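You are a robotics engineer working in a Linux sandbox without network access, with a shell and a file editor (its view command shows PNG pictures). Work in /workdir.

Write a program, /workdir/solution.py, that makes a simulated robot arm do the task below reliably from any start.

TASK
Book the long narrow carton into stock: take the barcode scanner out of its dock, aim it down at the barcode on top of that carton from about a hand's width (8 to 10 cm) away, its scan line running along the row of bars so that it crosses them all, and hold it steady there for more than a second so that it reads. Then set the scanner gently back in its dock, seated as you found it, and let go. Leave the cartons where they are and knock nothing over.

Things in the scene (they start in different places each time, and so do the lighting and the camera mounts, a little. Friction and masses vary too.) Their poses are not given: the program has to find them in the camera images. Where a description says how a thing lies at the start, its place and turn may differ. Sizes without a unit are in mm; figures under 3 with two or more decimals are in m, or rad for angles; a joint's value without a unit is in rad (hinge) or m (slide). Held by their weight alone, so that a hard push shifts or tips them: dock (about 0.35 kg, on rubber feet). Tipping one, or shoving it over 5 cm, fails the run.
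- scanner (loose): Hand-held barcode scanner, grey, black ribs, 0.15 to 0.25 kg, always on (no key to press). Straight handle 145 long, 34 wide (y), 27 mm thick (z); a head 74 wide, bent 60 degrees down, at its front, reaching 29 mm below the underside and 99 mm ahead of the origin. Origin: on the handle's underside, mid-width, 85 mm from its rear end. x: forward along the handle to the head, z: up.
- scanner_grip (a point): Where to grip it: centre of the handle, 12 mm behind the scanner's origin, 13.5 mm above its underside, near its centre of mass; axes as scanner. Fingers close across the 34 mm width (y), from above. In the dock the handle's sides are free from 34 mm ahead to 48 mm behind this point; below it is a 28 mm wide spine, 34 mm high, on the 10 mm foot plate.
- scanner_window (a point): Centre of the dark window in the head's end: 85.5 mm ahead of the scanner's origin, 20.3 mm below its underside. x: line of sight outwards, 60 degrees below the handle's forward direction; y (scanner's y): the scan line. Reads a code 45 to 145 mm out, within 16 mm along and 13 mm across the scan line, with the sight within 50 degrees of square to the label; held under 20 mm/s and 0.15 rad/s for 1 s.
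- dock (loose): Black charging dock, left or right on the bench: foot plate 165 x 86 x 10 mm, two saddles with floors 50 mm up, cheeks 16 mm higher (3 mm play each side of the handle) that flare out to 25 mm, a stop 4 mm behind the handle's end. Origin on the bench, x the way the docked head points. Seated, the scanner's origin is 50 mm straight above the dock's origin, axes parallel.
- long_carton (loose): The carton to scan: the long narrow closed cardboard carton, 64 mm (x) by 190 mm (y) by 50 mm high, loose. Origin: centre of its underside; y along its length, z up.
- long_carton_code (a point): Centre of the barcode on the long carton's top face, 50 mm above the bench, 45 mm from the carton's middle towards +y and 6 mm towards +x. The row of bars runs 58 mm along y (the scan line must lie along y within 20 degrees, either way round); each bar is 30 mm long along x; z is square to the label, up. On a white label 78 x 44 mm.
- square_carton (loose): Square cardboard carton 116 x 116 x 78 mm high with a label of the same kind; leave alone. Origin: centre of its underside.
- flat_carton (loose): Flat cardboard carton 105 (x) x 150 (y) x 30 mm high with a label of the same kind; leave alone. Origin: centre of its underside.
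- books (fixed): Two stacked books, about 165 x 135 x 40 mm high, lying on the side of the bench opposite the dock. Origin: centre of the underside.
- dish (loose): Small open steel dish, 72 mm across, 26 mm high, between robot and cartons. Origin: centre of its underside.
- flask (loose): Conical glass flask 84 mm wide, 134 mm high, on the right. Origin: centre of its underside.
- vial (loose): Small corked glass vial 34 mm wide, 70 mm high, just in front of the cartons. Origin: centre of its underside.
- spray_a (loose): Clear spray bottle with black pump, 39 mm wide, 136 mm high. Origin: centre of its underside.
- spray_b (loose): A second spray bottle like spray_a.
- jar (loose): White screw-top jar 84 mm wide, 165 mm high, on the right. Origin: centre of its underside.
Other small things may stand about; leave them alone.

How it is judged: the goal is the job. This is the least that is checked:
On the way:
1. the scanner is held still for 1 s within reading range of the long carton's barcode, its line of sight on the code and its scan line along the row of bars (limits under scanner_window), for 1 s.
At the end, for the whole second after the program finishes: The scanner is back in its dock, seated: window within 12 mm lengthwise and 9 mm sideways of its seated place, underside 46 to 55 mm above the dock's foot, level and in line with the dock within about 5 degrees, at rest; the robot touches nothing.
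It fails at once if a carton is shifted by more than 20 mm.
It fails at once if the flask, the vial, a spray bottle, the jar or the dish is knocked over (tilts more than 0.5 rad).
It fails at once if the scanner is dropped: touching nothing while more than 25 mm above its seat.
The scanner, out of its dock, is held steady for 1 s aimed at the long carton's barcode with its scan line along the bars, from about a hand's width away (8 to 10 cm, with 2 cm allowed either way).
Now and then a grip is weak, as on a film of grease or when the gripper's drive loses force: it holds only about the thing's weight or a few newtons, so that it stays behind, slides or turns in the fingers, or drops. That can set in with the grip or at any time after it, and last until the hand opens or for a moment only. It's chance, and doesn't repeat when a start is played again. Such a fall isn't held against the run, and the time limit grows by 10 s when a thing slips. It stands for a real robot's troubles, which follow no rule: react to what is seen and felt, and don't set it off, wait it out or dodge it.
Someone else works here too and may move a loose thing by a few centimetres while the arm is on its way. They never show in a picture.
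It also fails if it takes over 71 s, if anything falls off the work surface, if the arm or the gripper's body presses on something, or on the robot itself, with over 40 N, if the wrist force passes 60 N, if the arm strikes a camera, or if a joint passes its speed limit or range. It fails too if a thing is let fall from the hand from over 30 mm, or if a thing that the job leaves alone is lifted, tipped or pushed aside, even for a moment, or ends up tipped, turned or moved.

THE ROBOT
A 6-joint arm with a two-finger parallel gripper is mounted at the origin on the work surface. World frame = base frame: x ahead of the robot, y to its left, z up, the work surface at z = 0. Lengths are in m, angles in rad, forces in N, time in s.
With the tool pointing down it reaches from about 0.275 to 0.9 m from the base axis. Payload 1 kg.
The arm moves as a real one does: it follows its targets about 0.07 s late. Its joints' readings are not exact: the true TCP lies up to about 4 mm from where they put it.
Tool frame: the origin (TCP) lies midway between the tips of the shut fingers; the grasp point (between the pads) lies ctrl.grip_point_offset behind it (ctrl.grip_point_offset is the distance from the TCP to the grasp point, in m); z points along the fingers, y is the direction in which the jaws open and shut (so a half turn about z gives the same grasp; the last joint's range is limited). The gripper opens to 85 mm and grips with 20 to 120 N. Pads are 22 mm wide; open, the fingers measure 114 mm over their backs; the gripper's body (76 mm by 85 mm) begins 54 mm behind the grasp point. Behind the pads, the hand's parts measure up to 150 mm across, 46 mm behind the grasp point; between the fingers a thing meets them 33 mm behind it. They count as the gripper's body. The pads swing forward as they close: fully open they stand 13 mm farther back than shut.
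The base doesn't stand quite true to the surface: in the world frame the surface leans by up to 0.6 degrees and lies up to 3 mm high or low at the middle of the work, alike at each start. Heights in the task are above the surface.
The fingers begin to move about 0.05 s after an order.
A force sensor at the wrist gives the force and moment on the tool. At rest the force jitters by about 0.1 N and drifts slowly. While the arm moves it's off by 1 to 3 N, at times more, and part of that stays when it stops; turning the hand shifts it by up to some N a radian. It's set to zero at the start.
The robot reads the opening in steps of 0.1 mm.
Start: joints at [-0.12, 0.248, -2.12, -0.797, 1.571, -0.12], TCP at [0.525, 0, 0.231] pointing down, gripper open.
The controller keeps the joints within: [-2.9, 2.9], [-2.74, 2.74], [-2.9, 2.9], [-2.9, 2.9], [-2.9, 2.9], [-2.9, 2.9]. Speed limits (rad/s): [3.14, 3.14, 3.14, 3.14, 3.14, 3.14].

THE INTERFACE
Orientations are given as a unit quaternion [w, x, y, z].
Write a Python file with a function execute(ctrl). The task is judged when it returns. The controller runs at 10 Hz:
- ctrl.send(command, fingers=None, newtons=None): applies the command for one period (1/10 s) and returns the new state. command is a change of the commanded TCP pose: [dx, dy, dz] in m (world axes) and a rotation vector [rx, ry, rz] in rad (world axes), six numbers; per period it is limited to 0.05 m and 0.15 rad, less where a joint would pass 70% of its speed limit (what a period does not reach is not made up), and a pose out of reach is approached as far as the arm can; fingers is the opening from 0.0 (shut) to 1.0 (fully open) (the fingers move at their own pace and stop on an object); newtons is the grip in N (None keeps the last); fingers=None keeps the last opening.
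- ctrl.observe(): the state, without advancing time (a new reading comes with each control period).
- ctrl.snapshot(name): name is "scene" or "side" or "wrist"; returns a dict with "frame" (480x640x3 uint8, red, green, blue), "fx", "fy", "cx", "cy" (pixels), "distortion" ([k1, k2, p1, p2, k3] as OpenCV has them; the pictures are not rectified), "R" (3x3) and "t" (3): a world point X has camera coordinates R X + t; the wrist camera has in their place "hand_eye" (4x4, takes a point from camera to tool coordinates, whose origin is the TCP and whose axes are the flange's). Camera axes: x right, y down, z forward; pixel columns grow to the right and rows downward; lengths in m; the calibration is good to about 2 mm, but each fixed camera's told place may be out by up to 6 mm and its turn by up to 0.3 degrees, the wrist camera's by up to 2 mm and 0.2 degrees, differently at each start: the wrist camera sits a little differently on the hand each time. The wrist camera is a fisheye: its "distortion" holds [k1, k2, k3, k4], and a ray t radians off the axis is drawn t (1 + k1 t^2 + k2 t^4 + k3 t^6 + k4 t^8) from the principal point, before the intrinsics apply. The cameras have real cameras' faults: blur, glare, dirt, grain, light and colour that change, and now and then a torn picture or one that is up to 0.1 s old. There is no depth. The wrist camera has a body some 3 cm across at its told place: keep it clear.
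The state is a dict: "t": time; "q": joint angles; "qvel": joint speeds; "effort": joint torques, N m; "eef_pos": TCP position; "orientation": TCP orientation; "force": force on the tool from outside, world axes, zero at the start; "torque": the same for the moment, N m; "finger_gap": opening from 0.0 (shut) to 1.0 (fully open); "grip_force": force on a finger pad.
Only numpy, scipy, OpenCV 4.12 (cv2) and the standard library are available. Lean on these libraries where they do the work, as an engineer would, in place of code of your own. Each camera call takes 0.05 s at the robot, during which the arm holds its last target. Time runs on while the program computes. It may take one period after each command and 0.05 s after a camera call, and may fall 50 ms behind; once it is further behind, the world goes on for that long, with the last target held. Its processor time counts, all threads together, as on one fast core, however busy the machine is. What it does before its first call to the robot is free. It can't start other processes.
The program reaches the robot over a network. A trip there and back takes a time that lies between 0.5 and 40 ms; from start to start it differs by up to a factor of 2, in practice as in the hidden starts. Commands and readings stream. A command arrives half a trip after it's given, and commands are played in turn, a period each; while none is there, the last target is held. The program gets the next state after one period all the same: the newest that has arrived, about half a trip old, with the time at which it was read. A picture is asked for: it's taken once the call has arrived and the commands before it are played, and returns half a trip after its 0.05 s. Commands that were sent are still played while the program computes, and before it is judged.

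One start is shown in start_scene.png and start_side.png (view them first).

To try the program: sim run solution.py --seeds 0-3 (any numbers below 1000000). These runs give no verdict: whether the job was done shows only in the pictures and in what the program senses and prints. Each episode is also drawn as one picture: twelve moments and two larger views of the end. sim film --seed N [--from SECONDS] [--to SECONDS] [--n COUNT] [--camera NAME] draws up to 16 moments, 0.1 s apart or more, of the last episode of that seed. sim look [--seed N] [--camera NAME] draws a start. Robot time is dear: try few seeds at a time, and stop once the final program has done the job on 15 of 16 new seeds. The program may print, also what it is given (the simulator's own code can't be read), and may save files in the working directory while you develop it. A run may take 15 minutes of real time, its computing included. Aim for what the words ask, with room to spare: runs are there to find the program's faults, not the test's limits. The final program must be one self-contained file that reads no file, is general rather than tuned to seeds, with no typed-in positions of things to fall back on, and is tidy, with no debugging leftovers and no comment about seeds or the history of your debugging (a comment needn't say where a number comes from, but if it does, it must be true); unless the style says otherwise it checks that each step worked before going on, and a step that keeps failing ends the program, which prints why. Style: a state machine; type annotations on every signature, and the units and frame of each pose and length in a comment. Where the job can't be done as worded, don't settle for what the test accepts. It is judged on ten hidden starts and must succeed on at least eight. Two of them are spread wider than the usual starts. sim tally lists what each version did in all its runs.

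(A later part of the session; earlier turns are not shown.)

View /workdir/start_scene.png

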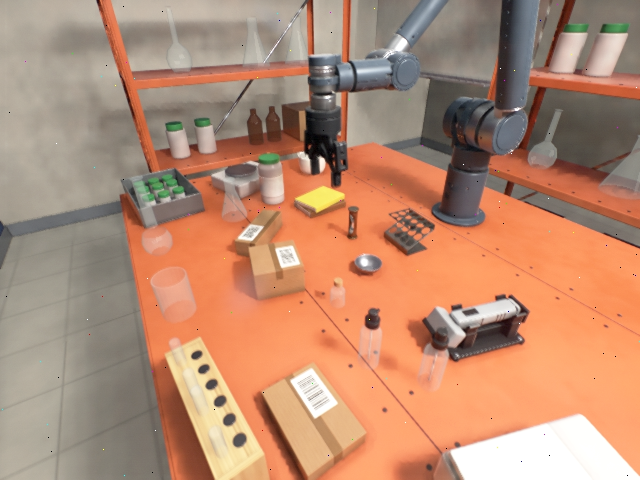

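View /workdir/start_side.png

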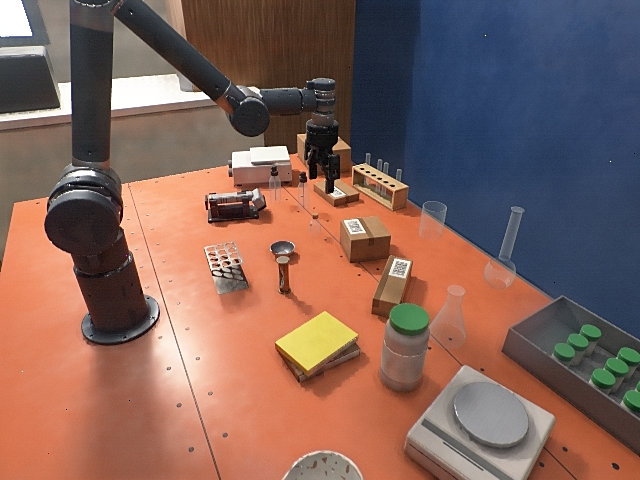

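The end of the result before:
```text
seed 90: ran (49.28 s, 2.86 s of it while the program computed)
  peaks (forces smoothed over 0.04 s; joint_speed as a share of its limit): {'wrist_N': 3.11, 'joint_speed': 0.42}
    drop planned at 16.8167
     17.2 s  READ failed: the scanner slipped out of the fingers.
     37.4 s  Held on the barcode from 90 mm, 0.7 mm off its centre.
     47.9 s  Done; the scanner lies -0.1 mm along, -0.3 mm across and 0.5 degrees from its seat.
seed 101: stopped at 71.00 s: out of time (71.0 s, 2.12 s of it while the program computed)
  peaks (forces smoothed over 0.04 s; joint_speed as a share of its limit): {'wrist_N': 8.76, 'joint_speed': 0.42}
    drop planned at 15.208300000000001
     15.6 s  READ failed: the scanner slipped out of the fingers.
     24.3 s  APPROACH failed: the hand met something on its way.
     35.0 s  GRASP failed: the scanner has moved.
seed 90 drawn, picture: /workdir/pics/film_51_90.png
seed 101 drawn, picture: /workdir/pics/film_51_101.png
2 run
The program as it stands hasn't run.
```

```bash
cd /workdir && sim tally | tail -30; wc -l solution.py; cat solution.py
```

View /workdir/pics/film_51_101.png

```text
versions 1-2: 2 runs
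version 3, dev.py: 3 runs, on seeds 2,5,37; peak wrist force 4 N, highest fall 0 mm, largest shift of a thing to be left alone 0 mm
version 4, dev.py: 6 runs, on seeds 2,8,11,23,30-31; peak wrist force 8 N, highest fall 0 mm, largest shift of a thing to be left alone 0 mm
version 5, devdrop.py: 4 runs, on seeds 2,8,11,30; peak wrist force 6 N, highest fall 146 mm, largest shift of a thing to be left alone 1 mm
version 6, devweak.py: 1 runs, on seeds 3; peak wrist force 3 N, highest fall 111 mm, largest shift of a thing to be left alone 13 mm
version 7, devturn.py: 2 runs, on seeds 3,6; peak wrist force 4 N, highest fall 0 mm, largest shift of a thing to be left alone 0 mm
version 8, dev.py: 8 runs, on seeds 100-107; peak wrist force 8 N, highest fall 0 mm, largest shift of a thing to be left alone 0 mm
version 9, devweak.py: 1 runs, on seeds 3; peak wrist force 4 N, highest fall 0 mm, largest shift of a thing to be left alone 0 mm
version 10, devside.py: 2 runs, on seeds 3,100; peak wrist force 3 N, highest fall 28 mm, largest shift of a thing to be left alone 0 mm
version 11, devside.py: 2 runs, on seeds 3,100; peak wrist force 6 N, highest fall 2 mm, largest shift of a thing to be left alone 0 mm
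version 12, solution.py: 16 runs, on seeds 2000-2015; peak wrist force 4 N, highest fall 0 mm, largest shift of a thing to be left alone 0 mm
version 13, devdrop.py: 2 runs, on seeds 90,101; peak wrist force 42 N, highest fall 66 mm, largest shift of a thing to be left alone 2 mm
version 14, devdrop.py: 2 runs, on seeds 90,101; peak wrist force 9 N, highest fall 69 mm, largest shift of a thing to be left alone 1 mm
The program as it stands hasn't run.
1056 solution.py
"""Scan the long carton's barcode with the hand scanner, then seat the scanner in its dock again.

Things are located with the wrist camera: a coarse search over colour maps of the bench proposes places, and
the contour of a box model is then fitted to the edges in the picture. A state machine does the job, looking
again before each step that depends on where something is, and after each step that may have gone wrong.

Lengths are in m and angles in rad, unless marked as mm or multiplied by MM or DEG. "World" is the robot's
base frame and "tool" the frame at the TCP; things have the frames given in the task.
"""
from __future__ import annotations

from enum import Enum, IntEnum, auto
from itertools import product
from typing import Any, Callable, Iterable, NamedTuple, Optional, Sequence

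import cv2
import numpy as np
from scipy.ndimage import distance_transform_edt, maximum_filter
from scipy.spatial.transform import Rotation

Array = np.ndarray
Pose = np.ndarray  # 4 x 4 rigid transform, translation in m
Span = tuple[float, float]
MM = 1e-3
DEG = np.pi / 180


class Trouble(Exception):
    """A step did not work."""


class Lost(Trouble):
    """The scanner is no longer between the fingers."""


class Slipping(Trouble):
    """The scanner is still held, but has moved between the fingers."""


# ---------------------------------------------------------------- poses

def make_pose(position: Sequence[float] = (0, 0, 0), rotvec: Sequence[float] = (0, 0, 0)) -> Pose:
    """Pose from a position (m) and a rotation vector (rad), both in the parent frame."""
    pose = np.eye(4)
    pose[:3, :3] = cv2.Rodrigues(np.array(rotvec, float))[0]
    pose[:3, 3] = position
    return pose


def inverse(pose: Pose) -> Pose:
    """The parent frame's pose in the child frame (m)."""
    result = np.eye(4)
    result[:3, :3] = pose[:3, :3].T
    result[:3, 3] = -pose[:3, :3].T @ pose[:3, 3]
    return result


def transform(pose: Pose, points: Array) -> Array:
    """Points (m) taken from a pose's own frame to its parent frame."""
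    return points @ pose[:3, :3].T + pose[:3, 3]


def rotvec_of(pose: Pose) -> Array:
    """A pose's rotation vector (rad) in its parent frame."""
    return Rotation.from_matrix(pose[:3, :3]).as_rotvec()


def offset(start: Pose, end: Pose) -> Array:
    """Shift (m) and rotation vector (rad) from start to end, in the axes of start."""
    relative = inverse(start) @ end
    return np.r_[relative[:3, 3], rotvec_of(relative)]


def near(a: Pose, b: Pose, distance: float, angle: float) -> bool:
    """Whether two poses in one frame agree within a distance (m) and an angle (rad)."""
    gap = offset(a, b)
    return bool(np.linalg.norm(gap[:3]) <= distance and np.linalg.norm(gap[3:]) <= angle)


def between(start: Pose, end: Pose, share: float) -> Pose:
    """The pose a share of the way along the straight path between two poses in one frame."""
    gap = offset(start, end) * share
    return start @ make_pose(gap[:3], gap[3:])


def lifted(pose: Pose, rise: float) -> Pose:
    """A world pose moved straight up by rise (m)."""
    return make_pose((0, 0, rise)) @ pose


def at_height(pose: Pose, z: float) -> Pose:
    """A world pose moved straight up or down to height z (m)."""
    return lifted(pose, z - pose[2, 3])


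def heading_of(pose: Pose) -> float:
    """Direction of a world pose's x axis about the vertical (rad)."""
    return float(np.arctan2(pose[1, 0], pose[0, 0]))


def bearing_of(pose: Pose) -> float:
    """Direction from the base to a world pose, about the vertical (rad)."""
    return float(np.arctan2(pose[1, 3], pose[0, 3]))


def unit(vectors: Array) -> Array:
    return vectors / (np.linalg.norm(vectors, axis=-1, keepdims=True) + 1e-12)


# ---------------------------------------------------------------- shapes

class Shade(IntEnum):
    BENCH = 0
    BLACK = 1
    GREY = 2
    CARDBOARD = 3
    WHITE = 4


def colour_steps() -> Array:
    """For a border from one shade to another, two weightings of red, green and blue, either of which may rise."""
    steps = np.zeros((len(Shade), len(Shade), 2, 3))
    for a, b, weights in ((Shade.BLACK, Shade.BENCH, (0.8, 0.2, 0.0)),
                          (Shade.BLACK, Shade.GREY, (0.2, 0.4, 0.4)),
                          (Shade.GREY, Shade.BENCH, (1.0, -0.3, -0.7)),
                          (Shade.CARDBOARD, Shade.BENCH, (1.8, -2.2, 0.0)),
                          (Shade.CARDBOARD, Shade.WHITE, (0.0, 0.3, 0.9))):
        steps[a, b], steps[b, a] = weights, np.negative(weights)
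    steps[Shade.GREY, Shade.BENCH, 1] = 0.4 * steps[Shade.GREY, Shade.BLACK, 0]  # the dock behind the scanner
    steps[Shade.CARDBOARD, Shade.BENCH, 1] = (0.2, 0.1, 0.2)  # glare on the bench
    return steps


COLOUR_STEPS = colour_steps()


class Box(NamedTuple):
    pose: Pose     # centre and axes in the thing's frame, m
    half: Array    # half sizes along its own axes, m
    radius: float  # rounding of the edges, m
    shade: Shade


def box(x: Span, y: Span, z: Span, shade: Shade, radius: float = 0.0, frame: Pose = np.eye(4)) -> Box:
    """Box from its extents and edge radius in mm, along the axes of a frame given in the thing's frame."""
    low, high = np.sort(np.array([x, y, z], float)).T * MM
    return Box(frame @ make_pose((low + high) / 2), (high - low) / 2, radius * MM, shade)


class Shape:
    """A thing made of rounded boxes, with points sampled along their edges. All in the thing's frame, m."""

    def __init__(self, boxes: Sequence[Box], spacing: float = 3 * MM) -> None:
        self.boxes = list(boxes)
        self.axes = np.array([b.pose[:3, :3] for b in boxes])
        self.centres = np.array([b.pose[:3, 3] for b in boxes])
        self.halves = np.array([b.half for b in boxes])
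        self.radii = np.array([b.radius for b in boxes])
        self.shades = np.array([b.shade for b in boxes])
        points, frames, owners = [], [], []
        for (index, b), k, u, v in product(enumerate(boxes), range(3), (-1, 1), (-1, 1)):
            i, j = (k + 1) % 3, (k + 2) % 3
            core, axes = b.half - b.radius, b.pose[:3, :3].T
            count = int(round(2 * core[k] / spacing))
            for s in (np.arange(count) + 0.5) / max(count, 1) * 2 - 1:
                points.append(b.pose[:3, 3] + s * core[k] * axes[k] + u * core[i] * axes[i] + v * core[j] * axes[j])
                frames.append([axes[k], u * axes[i], v * axes[j]])
                owners.append(index)
        self.points = np.array(points)  # one edge radius inside the surface
        self.frames = np.array(frames)  # per point: the edge's direction and its two faces' normals
        self.owners = np.array(owners)  # per point: its box

    def shade_seen(self, eye: Array, points: Array, ignore: Optional[Array] = None) -> Array:
        """Shade first met by the ray from the eye through each point, ignoring one box per ray."""
        origin = np.einsum("bji,bj->bi", self.axes, eye - self.centres)[:, None]
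        rays = (points - eye) @ self.axes + 1e-12
        halves = (self.halves - 0.25 * self.radii[:, None])[:, None]
        a, b = (-halves - origin) / rays, (halves - origin) / rays
        enter, leave = np.minimum(a, b).max(2), np.maximum(a, b).min(2)
        enter[enter > leave] = np.inf
        if ignore is not None:
            enter[ignore, np.arange(len(points))] = np.inf
        return np.where(np.isfinite(enter.min(0)), self.shades[enter.argmin(0)], Shade.BENCH)

    def contour(self, eye: Array) -> tuple[Array, Array, Array, Array]:
        """Borders between shades seen from the eye: points, edge directions, outward directions, colour steps."""
        rays = self.points - eye
        facing = np.einsum("nki,ni->nk", self.frames[:, 1:], rays)
        rim = facing[:, 0] * facing[:, 1] < 0
        frames, owners = self.frames[rim], self.owners[rim]
        outward = unit(np.cross(frames[:, 0], rays[rim]))
        outward *= np.sign(np.einsum("nki,ni->n", frames[:, 1:], outward))[:, None]
        points = self.points[rim] + self.radii[owners, None] * outward
        inside = self.shade_seen(eye, points - 1.5 * MM * outward)
        outside = self.shade_seen(eye, points + 1.5 * MM * outward, owners)
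        keep = (inside == self.shades[owners]) & (inside != outside)
        return points[keep], frames[keep, 0], outward[keep], COLOUR_STEPS[inside[keep], outside[keep]]


def dock_boxes() -> list[Box]:
    """The dock in its own frame (mm): plate, spine, stop, and two saddles with flared cheeks."""
    boxes = [box((-94.5, 70.5), (-43, 43), (2, 10), Shade.BLACK, 1),
             box((-60, 22), (-14, 14), (10, 44), Shade.BLACK),
             box((-95, -88), (-24.5, 24.5), (42.5, 76), Shade.BLACK)]
    for x in ((22, 43.5), (-82, -60)):
        boxes.append(box(x, (-27, 27), (10, 50), Shade.BLACK))
        for side in (-1, 1):
            boxes += [box(x, (side * 20, side * 27), (50, 66), Shade.BLACK),
                      box(x, (side * 25, side * 30), (66, 75), Shade.BLACK)]
    return boxes


def hand_boxes(gap: float) -> list[Box]:
    """What the hand hides from the wrist camera, in the tool frame, for a finger opening in m."""
    inner = gap / MM / 2                # mm
    tip = -13 * (gap / FULL_GAP) ** 2   # mm
    boxes = [box((-14, 14), (-42, 42), (-140, -73), Shade.BLACK)]
    for side in (-1, 1):
        boxes += [box((-11, 11), (side * inner, side * (inner + 10)), (tip - 45, tip), Shade.BLACK),
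                  box((-14, 14), (side * inner, side * (inner + 30)), (-100, tip - 42), Shade.BLACK)]
    return boxes


FULL_GAP = 85 * MM          # the fingers' widest opening
HANDLE_WIDTH = 34 * MM      # along the scanner's y
HANDLE_THICKNESS = 27 * MM  # along the scanner's z
GRIP = make_pose((0, 0, 13.5 * MM))  # scanner's frame: on the free part of the handle, close to where it balances
WINDOW = make_pose((85.5 * MM, 0, -20.3 * MM), (0, 60 * DEG, 0))  # scanner's frame: x is the line of sight
SEAT = make_pose((0, 0, 50 * MM))             # dock's frame: the seated scanner
CODE = make_pose((6 * MM, 45 * MM, 50 * MM))  # long carton's frame: the barcode

# Each in its own frame, mm. The scanner's parts are handle, top panel, head and bezel; of the carton only the top.
SCANNER = Shape([box((-85, 62), (-17, 17), (0, 27), Shade.GREY, 6.5),
                 box((7, 37), (-7.5, 7.5), (27.5, 28.5), Shade.BLACK),
                 box((-46.5, -9), (-37, 37), (-16, 16), Shade.GREY, 5.5, WINDOW),
                 box((-10, -0.5), (-38.5, 38.5), (-16.5, 16.5), Shade.BLACK, 1.5, WINDOW)])
DOCK = Shape(dock_boxes())
DOCKED = Shape(DOCK.boxes + [b._replace(pose=SEAT @ b.pose) for b in SCANNER.boxes])
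CARTON = Shape([box((-32, 32), (-95, 95), (49.5, 50), Shade.CARDBOARD),
                box((-22, 22), (-39, 39), (0, 0.3), Shade.WHITE, 0, CODE)])

# The scanner in the frame of a level surface it lies on: upright, on either side, on its back.
RESTING_POSES = [make_pose((0, 0, 15 * MM), (0, -10 * DEG, 0))] + [
    make_pose((0, 0, height * MM), (0, -pitch * DEG, 0)) @ make_pose(rotvec=(roll * DEG, 0, 0)) @ inverse(GRIP)
    for roll, pitch, height in ((90, 8, 29), (-90, 8, 29), (180, 0, 14))]


# ---------------------------------------------------------------- fitting shapes to pictures

EDGE_NOISE = 2.0  # pixels
# How far a thing may be from a guess, along (m) and about (rad) its own axes.
ON_BENCH = np.array([0.02, 0.02, 0.003, 0.006, 0.006, 0.15])
IN_DOCK = np.array([0.01, 0.005, 0.004, 0.02, 0.03, 0.05])
IN_HAND = np.array([0.01, 0.001, 0.006, 0.005, 0.1, 0.005])
FALLEN = np.array([0.02, 0.02, 0.02, 0.2, 0.2, 0.2])


class View:
    """One wrist-camera picture, with the camera's pose and a mask of the pixels that nothing hides."""

    def __init__(self, shot: dict[str, Any], tool: Pose, gap: float) -> None:
        """tool: TCP pose in the world; gap: finger opening (m)."""
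        self.image = cv2.GaussianBlur(shot["frame"].astype(np.float32), (0, 0), 0.7)
        self.focal = np.array([shot["fx"], shot["fy"]])   # pixels
        self.centre = np.array([shot["cx"], shot["cy"]])  # pixels
        self.distortion = np.r_[np.asarray(shot["distortion"])[::-1], 1.0]
        self.tool = tool
        self.camera = tool @ shot["hand_eye"]  # camera in the world
        self.from_world = inverse(self.camera)
        self.clear = np.zeros(self.image.shape[:2], np.uint8)
        self.clear[4:-4, 4:-4] = 1
        self.hide(hand_boxes(gap), tool)

    def project(self, points: Array) -> Array:
        """Pixels of world points (m) through the fisheye lens, also for rays beyond 90 degrees."""
        local = transform(self.from_world, points)
        radius = np.hypot(local[..., 0], local[..., 1]) + 1e-12
        angle = np.minimum(np.arctan2(radius, local[..., 2]), 1.7)
        scale = angle * np.polyval(self.distortion, angle ** 2) / radius
        return local[..., :2] * scale[..., None] * self.focal + self.centre

    def hide(self, boxes: Iterable[Box], pose: Pose) -> None:
        """Mask the pixels covered by the boxes of a thing at a world pose."""
        lattice = np.array(list(product((-1, 0, 1), repeat=3)))
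        for b in boxes:
            pixels = self.project(transform(pose @ b.pose, lattice * (b.half + MM)))
            cv2.fillConvexPoly(self.clear, cv2.convexHull(pixels.astype(np.int32)), 0)
< truncated lines 303-793 >
...0.0, CLEARANCE - lowest))

    def travel(self, goal: Pose) -> None:
        """Go to a TCP pose (world), crossing the bench only at a clear height, and round the base if need be."""
        here = self.arm.target
        if np.linalg.norm(goal[:2, 3] - here[:2, 3]) <= 30 * MM and np.linalg.norm(offset(here, goal)[3:]) <= 0.3:
            self.arm.move(goal)
            return
        route = [self.raised(here), self.raised(goal), goal]
        if joint_travel(route[0], route[1]) is None:
            route.insert(1, looking_down((bearing_of(here) + bearing_of(goal)) / 2, 0.48, 0.3))
        for waypoint in route:
            if not near(self.arm.target, waypoint, MM, DEG):
                self.arm.move(waypoint)

    def gripping_pose(self, above: float = 0.0, behind: float = 0.0) -> Pose:
        """TCP pose (world) on the handle of the lying scanner, or above and behind that (m, along the hand's axes)."""
        if not self.docked:
            above += 5 * MM  # keeps the fingertips off what it lies on
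            misses = self.failures[State.APPROACH] + self.failures[State.GRASP]
            behind += 20 * MM * min(misses, 2)  # there may be more room for the hand farther back
        return (self.scanner @ GRIP @ make_pose(rotvec=(-self.side * np.pi / 2, 0, 0))
                @ make_pose((-behind, 0, above)) @ inverse(GRIP) @ self.grasp)

    def reading_pose(self) -> Pose:
        """TCP pose (world) that aims the held scanner at the code, as squarely and handily as the arm can."""
        options = []
        for way_round, slant in product((0, np.pi), np.arange(0, 31, 10) * DEG):
            window = (self.carton @ CODE @ make_pose(rotvec=(0, 0, way_round))
                      @ make_pose(rotvec=(0, np.pi / 2 - slant, 0)) @ make_pose((-READ_DISTANCE, 0, 0)))  # world
            tool = window @ inverse(self.held @ WINDOW)
            if joint_travel(self.raised(tool), tool) is not None:
                turning = np.abs(joints_for(tool) - self.arm.state["q"]).max()  # rad
                options.append((turning + 6 * slant, tool))
        if not options:
            raise Trouble("the barcode is out of reach")
        return min(options, key=lambda option: option[0])[1]

    def descend(self, above: float, speed: float) -> None:
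        """Lower the open hand at speed (m/s) to a height (m) above the handle; slower if the scanner has fallen."""
        if self.docked:
            self.arm.move(self.gripping_pose(above), speed, force_limit=10.0 if above else 6.0)
        else:
            self.arm.move(self.gripping_pose(above), min(speed, 0.06), force_limit=4.0)

    def seating_pose(self) -> Pose:
        """TCP pose (world) at which the held scanner is seated."""
        return self.dock @ SEAT @ inverse(self.held)

    # Looking

    def fit_held(self, view: View) -> Fit:
        """The held scanner (world pose), where it was in the hand or else slid and turned between the pads."""
        fit = fit_shape([view], SCANNER, view.tool @ self.held, IN_HAND)
        if fit.support >= SEEN_CLEARLY:
            return fit
        pads = view.tool @ inverse(self.grasp) @ GRIP  # world
        guesses = [pads @ make_pose((0, 0, z * MM), (0, pitch * DEG, 0)) @ make_pose((x * MM, 0, 0)) @ inverse(GRIP)
                   for x, z, pitch in product((-8, 4, 16), (0, -14), range(-48, 49, 8))]
        other = best_fit([view], SCANNER, guesses, IN_HAND)
        return other if other.support > fit.support + 0.08 else fit

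    def look_holding(self, must_stay: bool = False) -> View:
        """Measure how the scanner lies in the hand; return the picture with the scanner masked out."""
        view = self.arm.look()
        fit, expected = self.fit_held(view), view.tool @ self.held  # world
        if fit.support < 0.35:
            raise Trouble("the scanner cannot be made out in the hand")
        if not near(expected, fit.pose, 3.5 * MM, 2.5 * DEG):
            self.held = inverse(view.tool) @ fit.pose
        if not near(expected, fit.pose, 6 * MM, 4 * DEG):
            self.arm.step(self.arm.target, 0.0, FIRM_GRIP_FORCE)
            if must_stay:
                raise Slipping("the scanner shifted in the fingers")
            self.report("The scanner shifted in the fingers; allowing for it")
        view.hide(SCANNER.boxes, fit.pose)
        return view

    def look_at_scanner(self) -> None:
        """Update the world pose of the scanner where it lies, and of the dock if it lies there."""
        view = self.arm.look()
        if self.docked:
            both = track(view, DOCKED_SCANNER, self.dock)
            fit = fit_shape([view], SCANNER, both @ SEAT, IN_DOCK)
            view.hide(SCANNER.boxes, fit.pose)
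            dock = fit_shape([view], DOCK, both, ON_BENCH)
            self.dock = dock.pose if dock.support >= SEEN and dock.count >= 80 else both
        else:
            fit = fit_shape([view], SCANNER, self.scanner, FALLEN / 4)
        if fit.support < CONFIRMED:
            raise Trouble("the scanner is not where it was")
        self.scanner = fit.pose

    def is_seated(self) -> bool:
        return self.docked and bool(np.all(np.abs(offset(self.dock @ SEAT, self.scanner)) <= SEAT_TOLERANCE))

    def look_at_code(self) -> Pose:
        """Pose of the barcode in the frame of the held scanner's window."""
        view = self.look_holding(must_stay=True)
        before, self.carton = self.carton, track(view, LONG_CARTON, self.carton)
        if not near(before, self.carton, 8 * MM, 4 * DEG):
            raise Trouble("the carton has moved")
        return inverse(view.tool @ self.held @ WINDOW) @ self.carton @ CODE

    @staticmethod
    def is_aimed(code: Pose) -> bool:
        """Whether a barcode (window's frame) is on the line of sight at reading distance, along the scan line."""
        return bool(np.abs(code[:3, 3] - (READ_DISTANCE, 0, 0)).max() <= 5 * MM and abs(code[1, 1]) >= np.cos(5 * DEG))

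    # States

    def survey(self) -> State:
        """Find the docked scanner and the long carton in two views of the bench."""
        views = [self.arm.look()]
        self.travel(make_pose(SURVEY_POINTS[self.failures[State.SURVEY]]) @ POINT_DOWN)
        views.append(self.arm.look())
        self.dock, self.carton = find(views, DOCKED_SCANNER), find(views, LONG_CARTON)
        self.scanner = self.dock @ SEAT
        self.arm.step(self.arm.target, OPEN_GAP / FULL_GAP)
        return State.APPROACH

    def approach(self) -> State:
        """Bring the open fingers above the handle, looking again at each stage."""
        self.travel(self.raised(self.gripping_pose(behind=20 * MM)))
        self.look_at_scanner()
        if self.only_docking_left() and self.is_seated():
            return State.DONE
        for _ in range(3):
            aimed_at = self.scanner
            self.descend(above=55 * MM, speed=0.35)
            self.look_at_scanner()
            if near(aimed_at, self.scanner, 6 * MM, 4 * DEG):
                return State.GRASP
        raise Trouble("the scanner does not stay in one place")

    def take_hold(self) -> State:
        """Lower the fingers around the handle, close them, and check the opening and the pads' force."""
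        aimed_at = self.scanner
        self.descend(above=0.0, speed=0.1)
        self.look_at_scanner()
        if not near(aimed_at, self.scanner, 4 * MM, 3 * DEG):
            raise Trouble("the scanner has moved")
        self.arm.set_fingers(0.0, GRIP_FORCE)
        gap, force = self.arm.gap, self.arm.state["grip_force"]
        if abs(gap - (HANDLE_THICKNESS if self.side else HANDLE_WIDTH)) > 4 * MM or force < GRIP_FORCE / 2:
            self.arm.let_go(OPEN_GAP)
            raise Trouble(f"no firm grip on the handle ({gap / MM:.0f} mm, {force:.0f} N)")
        self.held = inverse(self.arm.pose) @ self.scanner
        self.arm.holding = True
        return State.SET_UPRIGHT if self.side else State.LIFT

    def lift(self) -> State:
        """Lift the scanner a little; if it does not come along properly, set it back and let go."""
        start = self.arm.target
        try:
            self.arm.move(lifted(start, 18 * MM), speed=0.06)
            self.look_holding(must_stay=True)
        except Lost:
            raise
        except Trouble as trouble:
            self.arm.press_down(start[2, 3], speed=0.025, force=3.5)
            self.arm.let_go(OPEN_GAP)
            raise Trouble(str(trouble)) from None
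        return State.RETURN if self.only_docking_left() else State.AIM

    def aim(self) -> State:
        """Carry the scanner over the code, look at the carton afresh, and come down to reading distance."""
        self.travel(self.raised(self.reading_pose()))
        view = self.look_holding(must_stay=True)
        try:
            self.carton = track(view, LONG_CARTON, self.carton)
        except Trouble:
            self.travel(make_pose(SURVEY_POINTS[self.failures[State.AIM]]) @ POINT_DOWN)
            self.carton = find([self.look_holding(must_stay=True)], LONG_CARTON)
            raise
        self.travel(self.reading_pose())
        return State.READ

    def read(self) -> State:
        """Hold still; it counts only if the pictures before and after show the scanner on the code."""
        for _ in range(3):
            if self.is_aimed(self.look_at_code()):
                self.arm.wait(READ_PERIODS)
                code = self.look_at_code()
                if self.is_aimed(code):
                    self.report(f"Held on the barcode from {code[0, 3] / MM:.0f} mm, "
                                f"{np.linalg.norm(code[1:3, 3]) / MM:.1f} mm off its centre")
                    self.scanned = True
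                    return State.RETURN
            self.travel(self.reading_pose())
        raise Trouble("the scanner does not stay on the code")

    def come_back(self) -> State:
        """Look at the empty dock from beside it, where the scanner does not hide it."""
        retries = self.failures[State.RETURN]
        sides = (0.125, -0.16) if self.dock[1, 3] < 0 else (-0.16, 0.125)  # along the dock's y, m; inner side first
        places = [self.raised(self.dock @ SEAT @ make_pose((-15 * MM, side, 0)) @ self.grasp) for side in sides]
        places = [place for place in places if joints_for(place) is not None] or places
        self.travel(places[retries % len(places)])
        view = self.look_holding()
        seen = track(view, EMPTY_DOCK, self.dock) if retries < 2 else find([view], EMPTY_DOCK)
        if not near(seen, self.dock, 2.5 * MM, 1.5 * DEG):  # otherwise the earlier, closer look is the better one
            self.dock = seen
        return State.SEAT

    def seat(self) -> State:
        """Lower the scanner between the cheeks until the saddles carry it."""
        self.travel(lifted(self.seating_pose(), 40 * MM))
        fit = fit_shape([self.look_holding()], DOCK, self.dock, ON_BENCH)
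        if fit.count >= 20 and (fit.support < 0.3 or not near(fit.pose, self.dock, 6 * MM, 4 * DEG)):
            raise Trouble("the dock is not where it was")
        goal = self.seating_pose()
        self.arm.move(lifted(goal, 30 * MM), force_limit=8.0)
        felt = (self.arm.press_down(goal[2, 3] + 5 * MM, speed=0.025, force=3.5)
                or self.arm.press_down(goal[2, 3] - 7 * MM, speed=0.007, force=2.0))
        if not felt or self.arm.pose[2, 3] - goal[2, 3] > 3 * MM:
            view = self.look_holding()
            if not near(view.tool @ self.held, self.dock @ SEAT, 6 * MM, 6 * DEG):
                raise Trouble("the scanner did not come to rest in its seat")
        return State.RELEASE

    def release(self) -> State:
        """Let go, withdraw, and check that the scanner lies seated."""
        self.arm.let_go(OPEN_GAP)
        self.scanner, self.docked = self.dock @ SEAT, True
        self.arm.move(lifted(self.arm.target, 50 * MM), speed=0.15)
        self.arm.move(self.gripping_pose(above=110 * MM))
        self.look_at_scanner()
        if not self.is_seated():
            raise Trouble("the scanner is not seated")
        return State.DONE if self.only_docking_left() else State.APPROACH

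    def recover(self) -> State:
        """Find the scanner again, in its dock or wherever it has fallen."""
        self.arm.let_go(OPEN_GAP)
        retries = self.failures[State.RECOVER]
        height = 0.25 + 0.03 * retries  # of the TCP, world, m
        over = make_pose((*self.scanner[:2, 3], height), (0, 0, heading_of(self.scanner)))  # world, where last seen
        places = [over @ make_pose((-30 * MM, aside, 0)) @ POINT_DOWN for aside in (-50 * MM, 50 * MM)]
        if retries % 2 or any(joints_for(place) is None for place in places):
            places = [looking_down(bearing_of(over) + aside, 0.5, height) for aside in (-7 * DEG, 7 * DEG)]
        views = []
        for place in places:
            self.travel(place)
            views.append(self.arm.look())
        self.scanner = find_loose_scanner(views, over[:2, 3])
        self.docked = near(self.scanner, self.dock @ SEAT, 8 * MM, 5 * DEG)
        self.side = int(np.sign(self.scanner[2, 1])) if abs(self.scanner[2, 1]) > np.cos(40 * DEG) else 0
        if not self.side and self.scanner[2, 2] < np.cos(45 * DEG):
            raise Trouble("the scanner lies on its back or on end, and this program cannot turn it over")
        return State.APPROACH

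    def set_upright(self) -> State:
        """Roll a scanner picked up on its side past its tipping angle, set it down, and let it settle upright."""
        bearing = np.sign(self.dock[1, 3]) * (62 + 15 * self.failures[State.SET_UPRIGHT]) * DEG
        self.travel(looking_down(bearing, 0.42, 0.32))
        view = self.arm.look()
        view.hide(SCANNER.boxes, view.tool @ self.held)
        # The scanner just above a bare disc, in a frame at the disc's centre whose x points away from the base.
        rolled = (make_pose((-45 * MM, 0, 55 * MM), (0, 0, -self.side * np.pi / 2))
                  @ make_pose(rotvec=(0, -12 * DEG, 0)) @ make_pose(rotvec=(self.side * 35 * DEG, 0, 0))
                  @ inverse(GRIP))
        goals = (make_pose((x, y, 0), (0, 0, np.arctan2(y, x))) @ rolled @ inverse(self.held)  # TCP, world
                 for x, y in find_bare_places(view, 120 * MM) if np.hypot(x, y) > 0.42)
        goal = next((goal for goal in goals if joint_travel(self.raised(goal), goal) is not None), None)
        if goal is None:
            raise Trouble("there is no bare place within reach to stand the scanner up in")
        self.travel(self.raised(goal))
        self.arm.move(goal, speed=0.2, force_limit=7.0)
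        if not self.arm.press_down(goal[2, 3] - 30 * MM, speed=0.015, force=2.0):
            raise Trouble("the bench was not felt")
        self.scanner = self.arm.pose @ self.held
        self.arm.let_go(HANDLE_THICKNESS + 14 * MM)
        self.arm.move(self.arm.target @ make_pose((0, 0, -60 * MM)), speed=0.08)
        return State.RECOVER


def execute(ctrl: Any) -> None:
    Job(ctrl).run()
```

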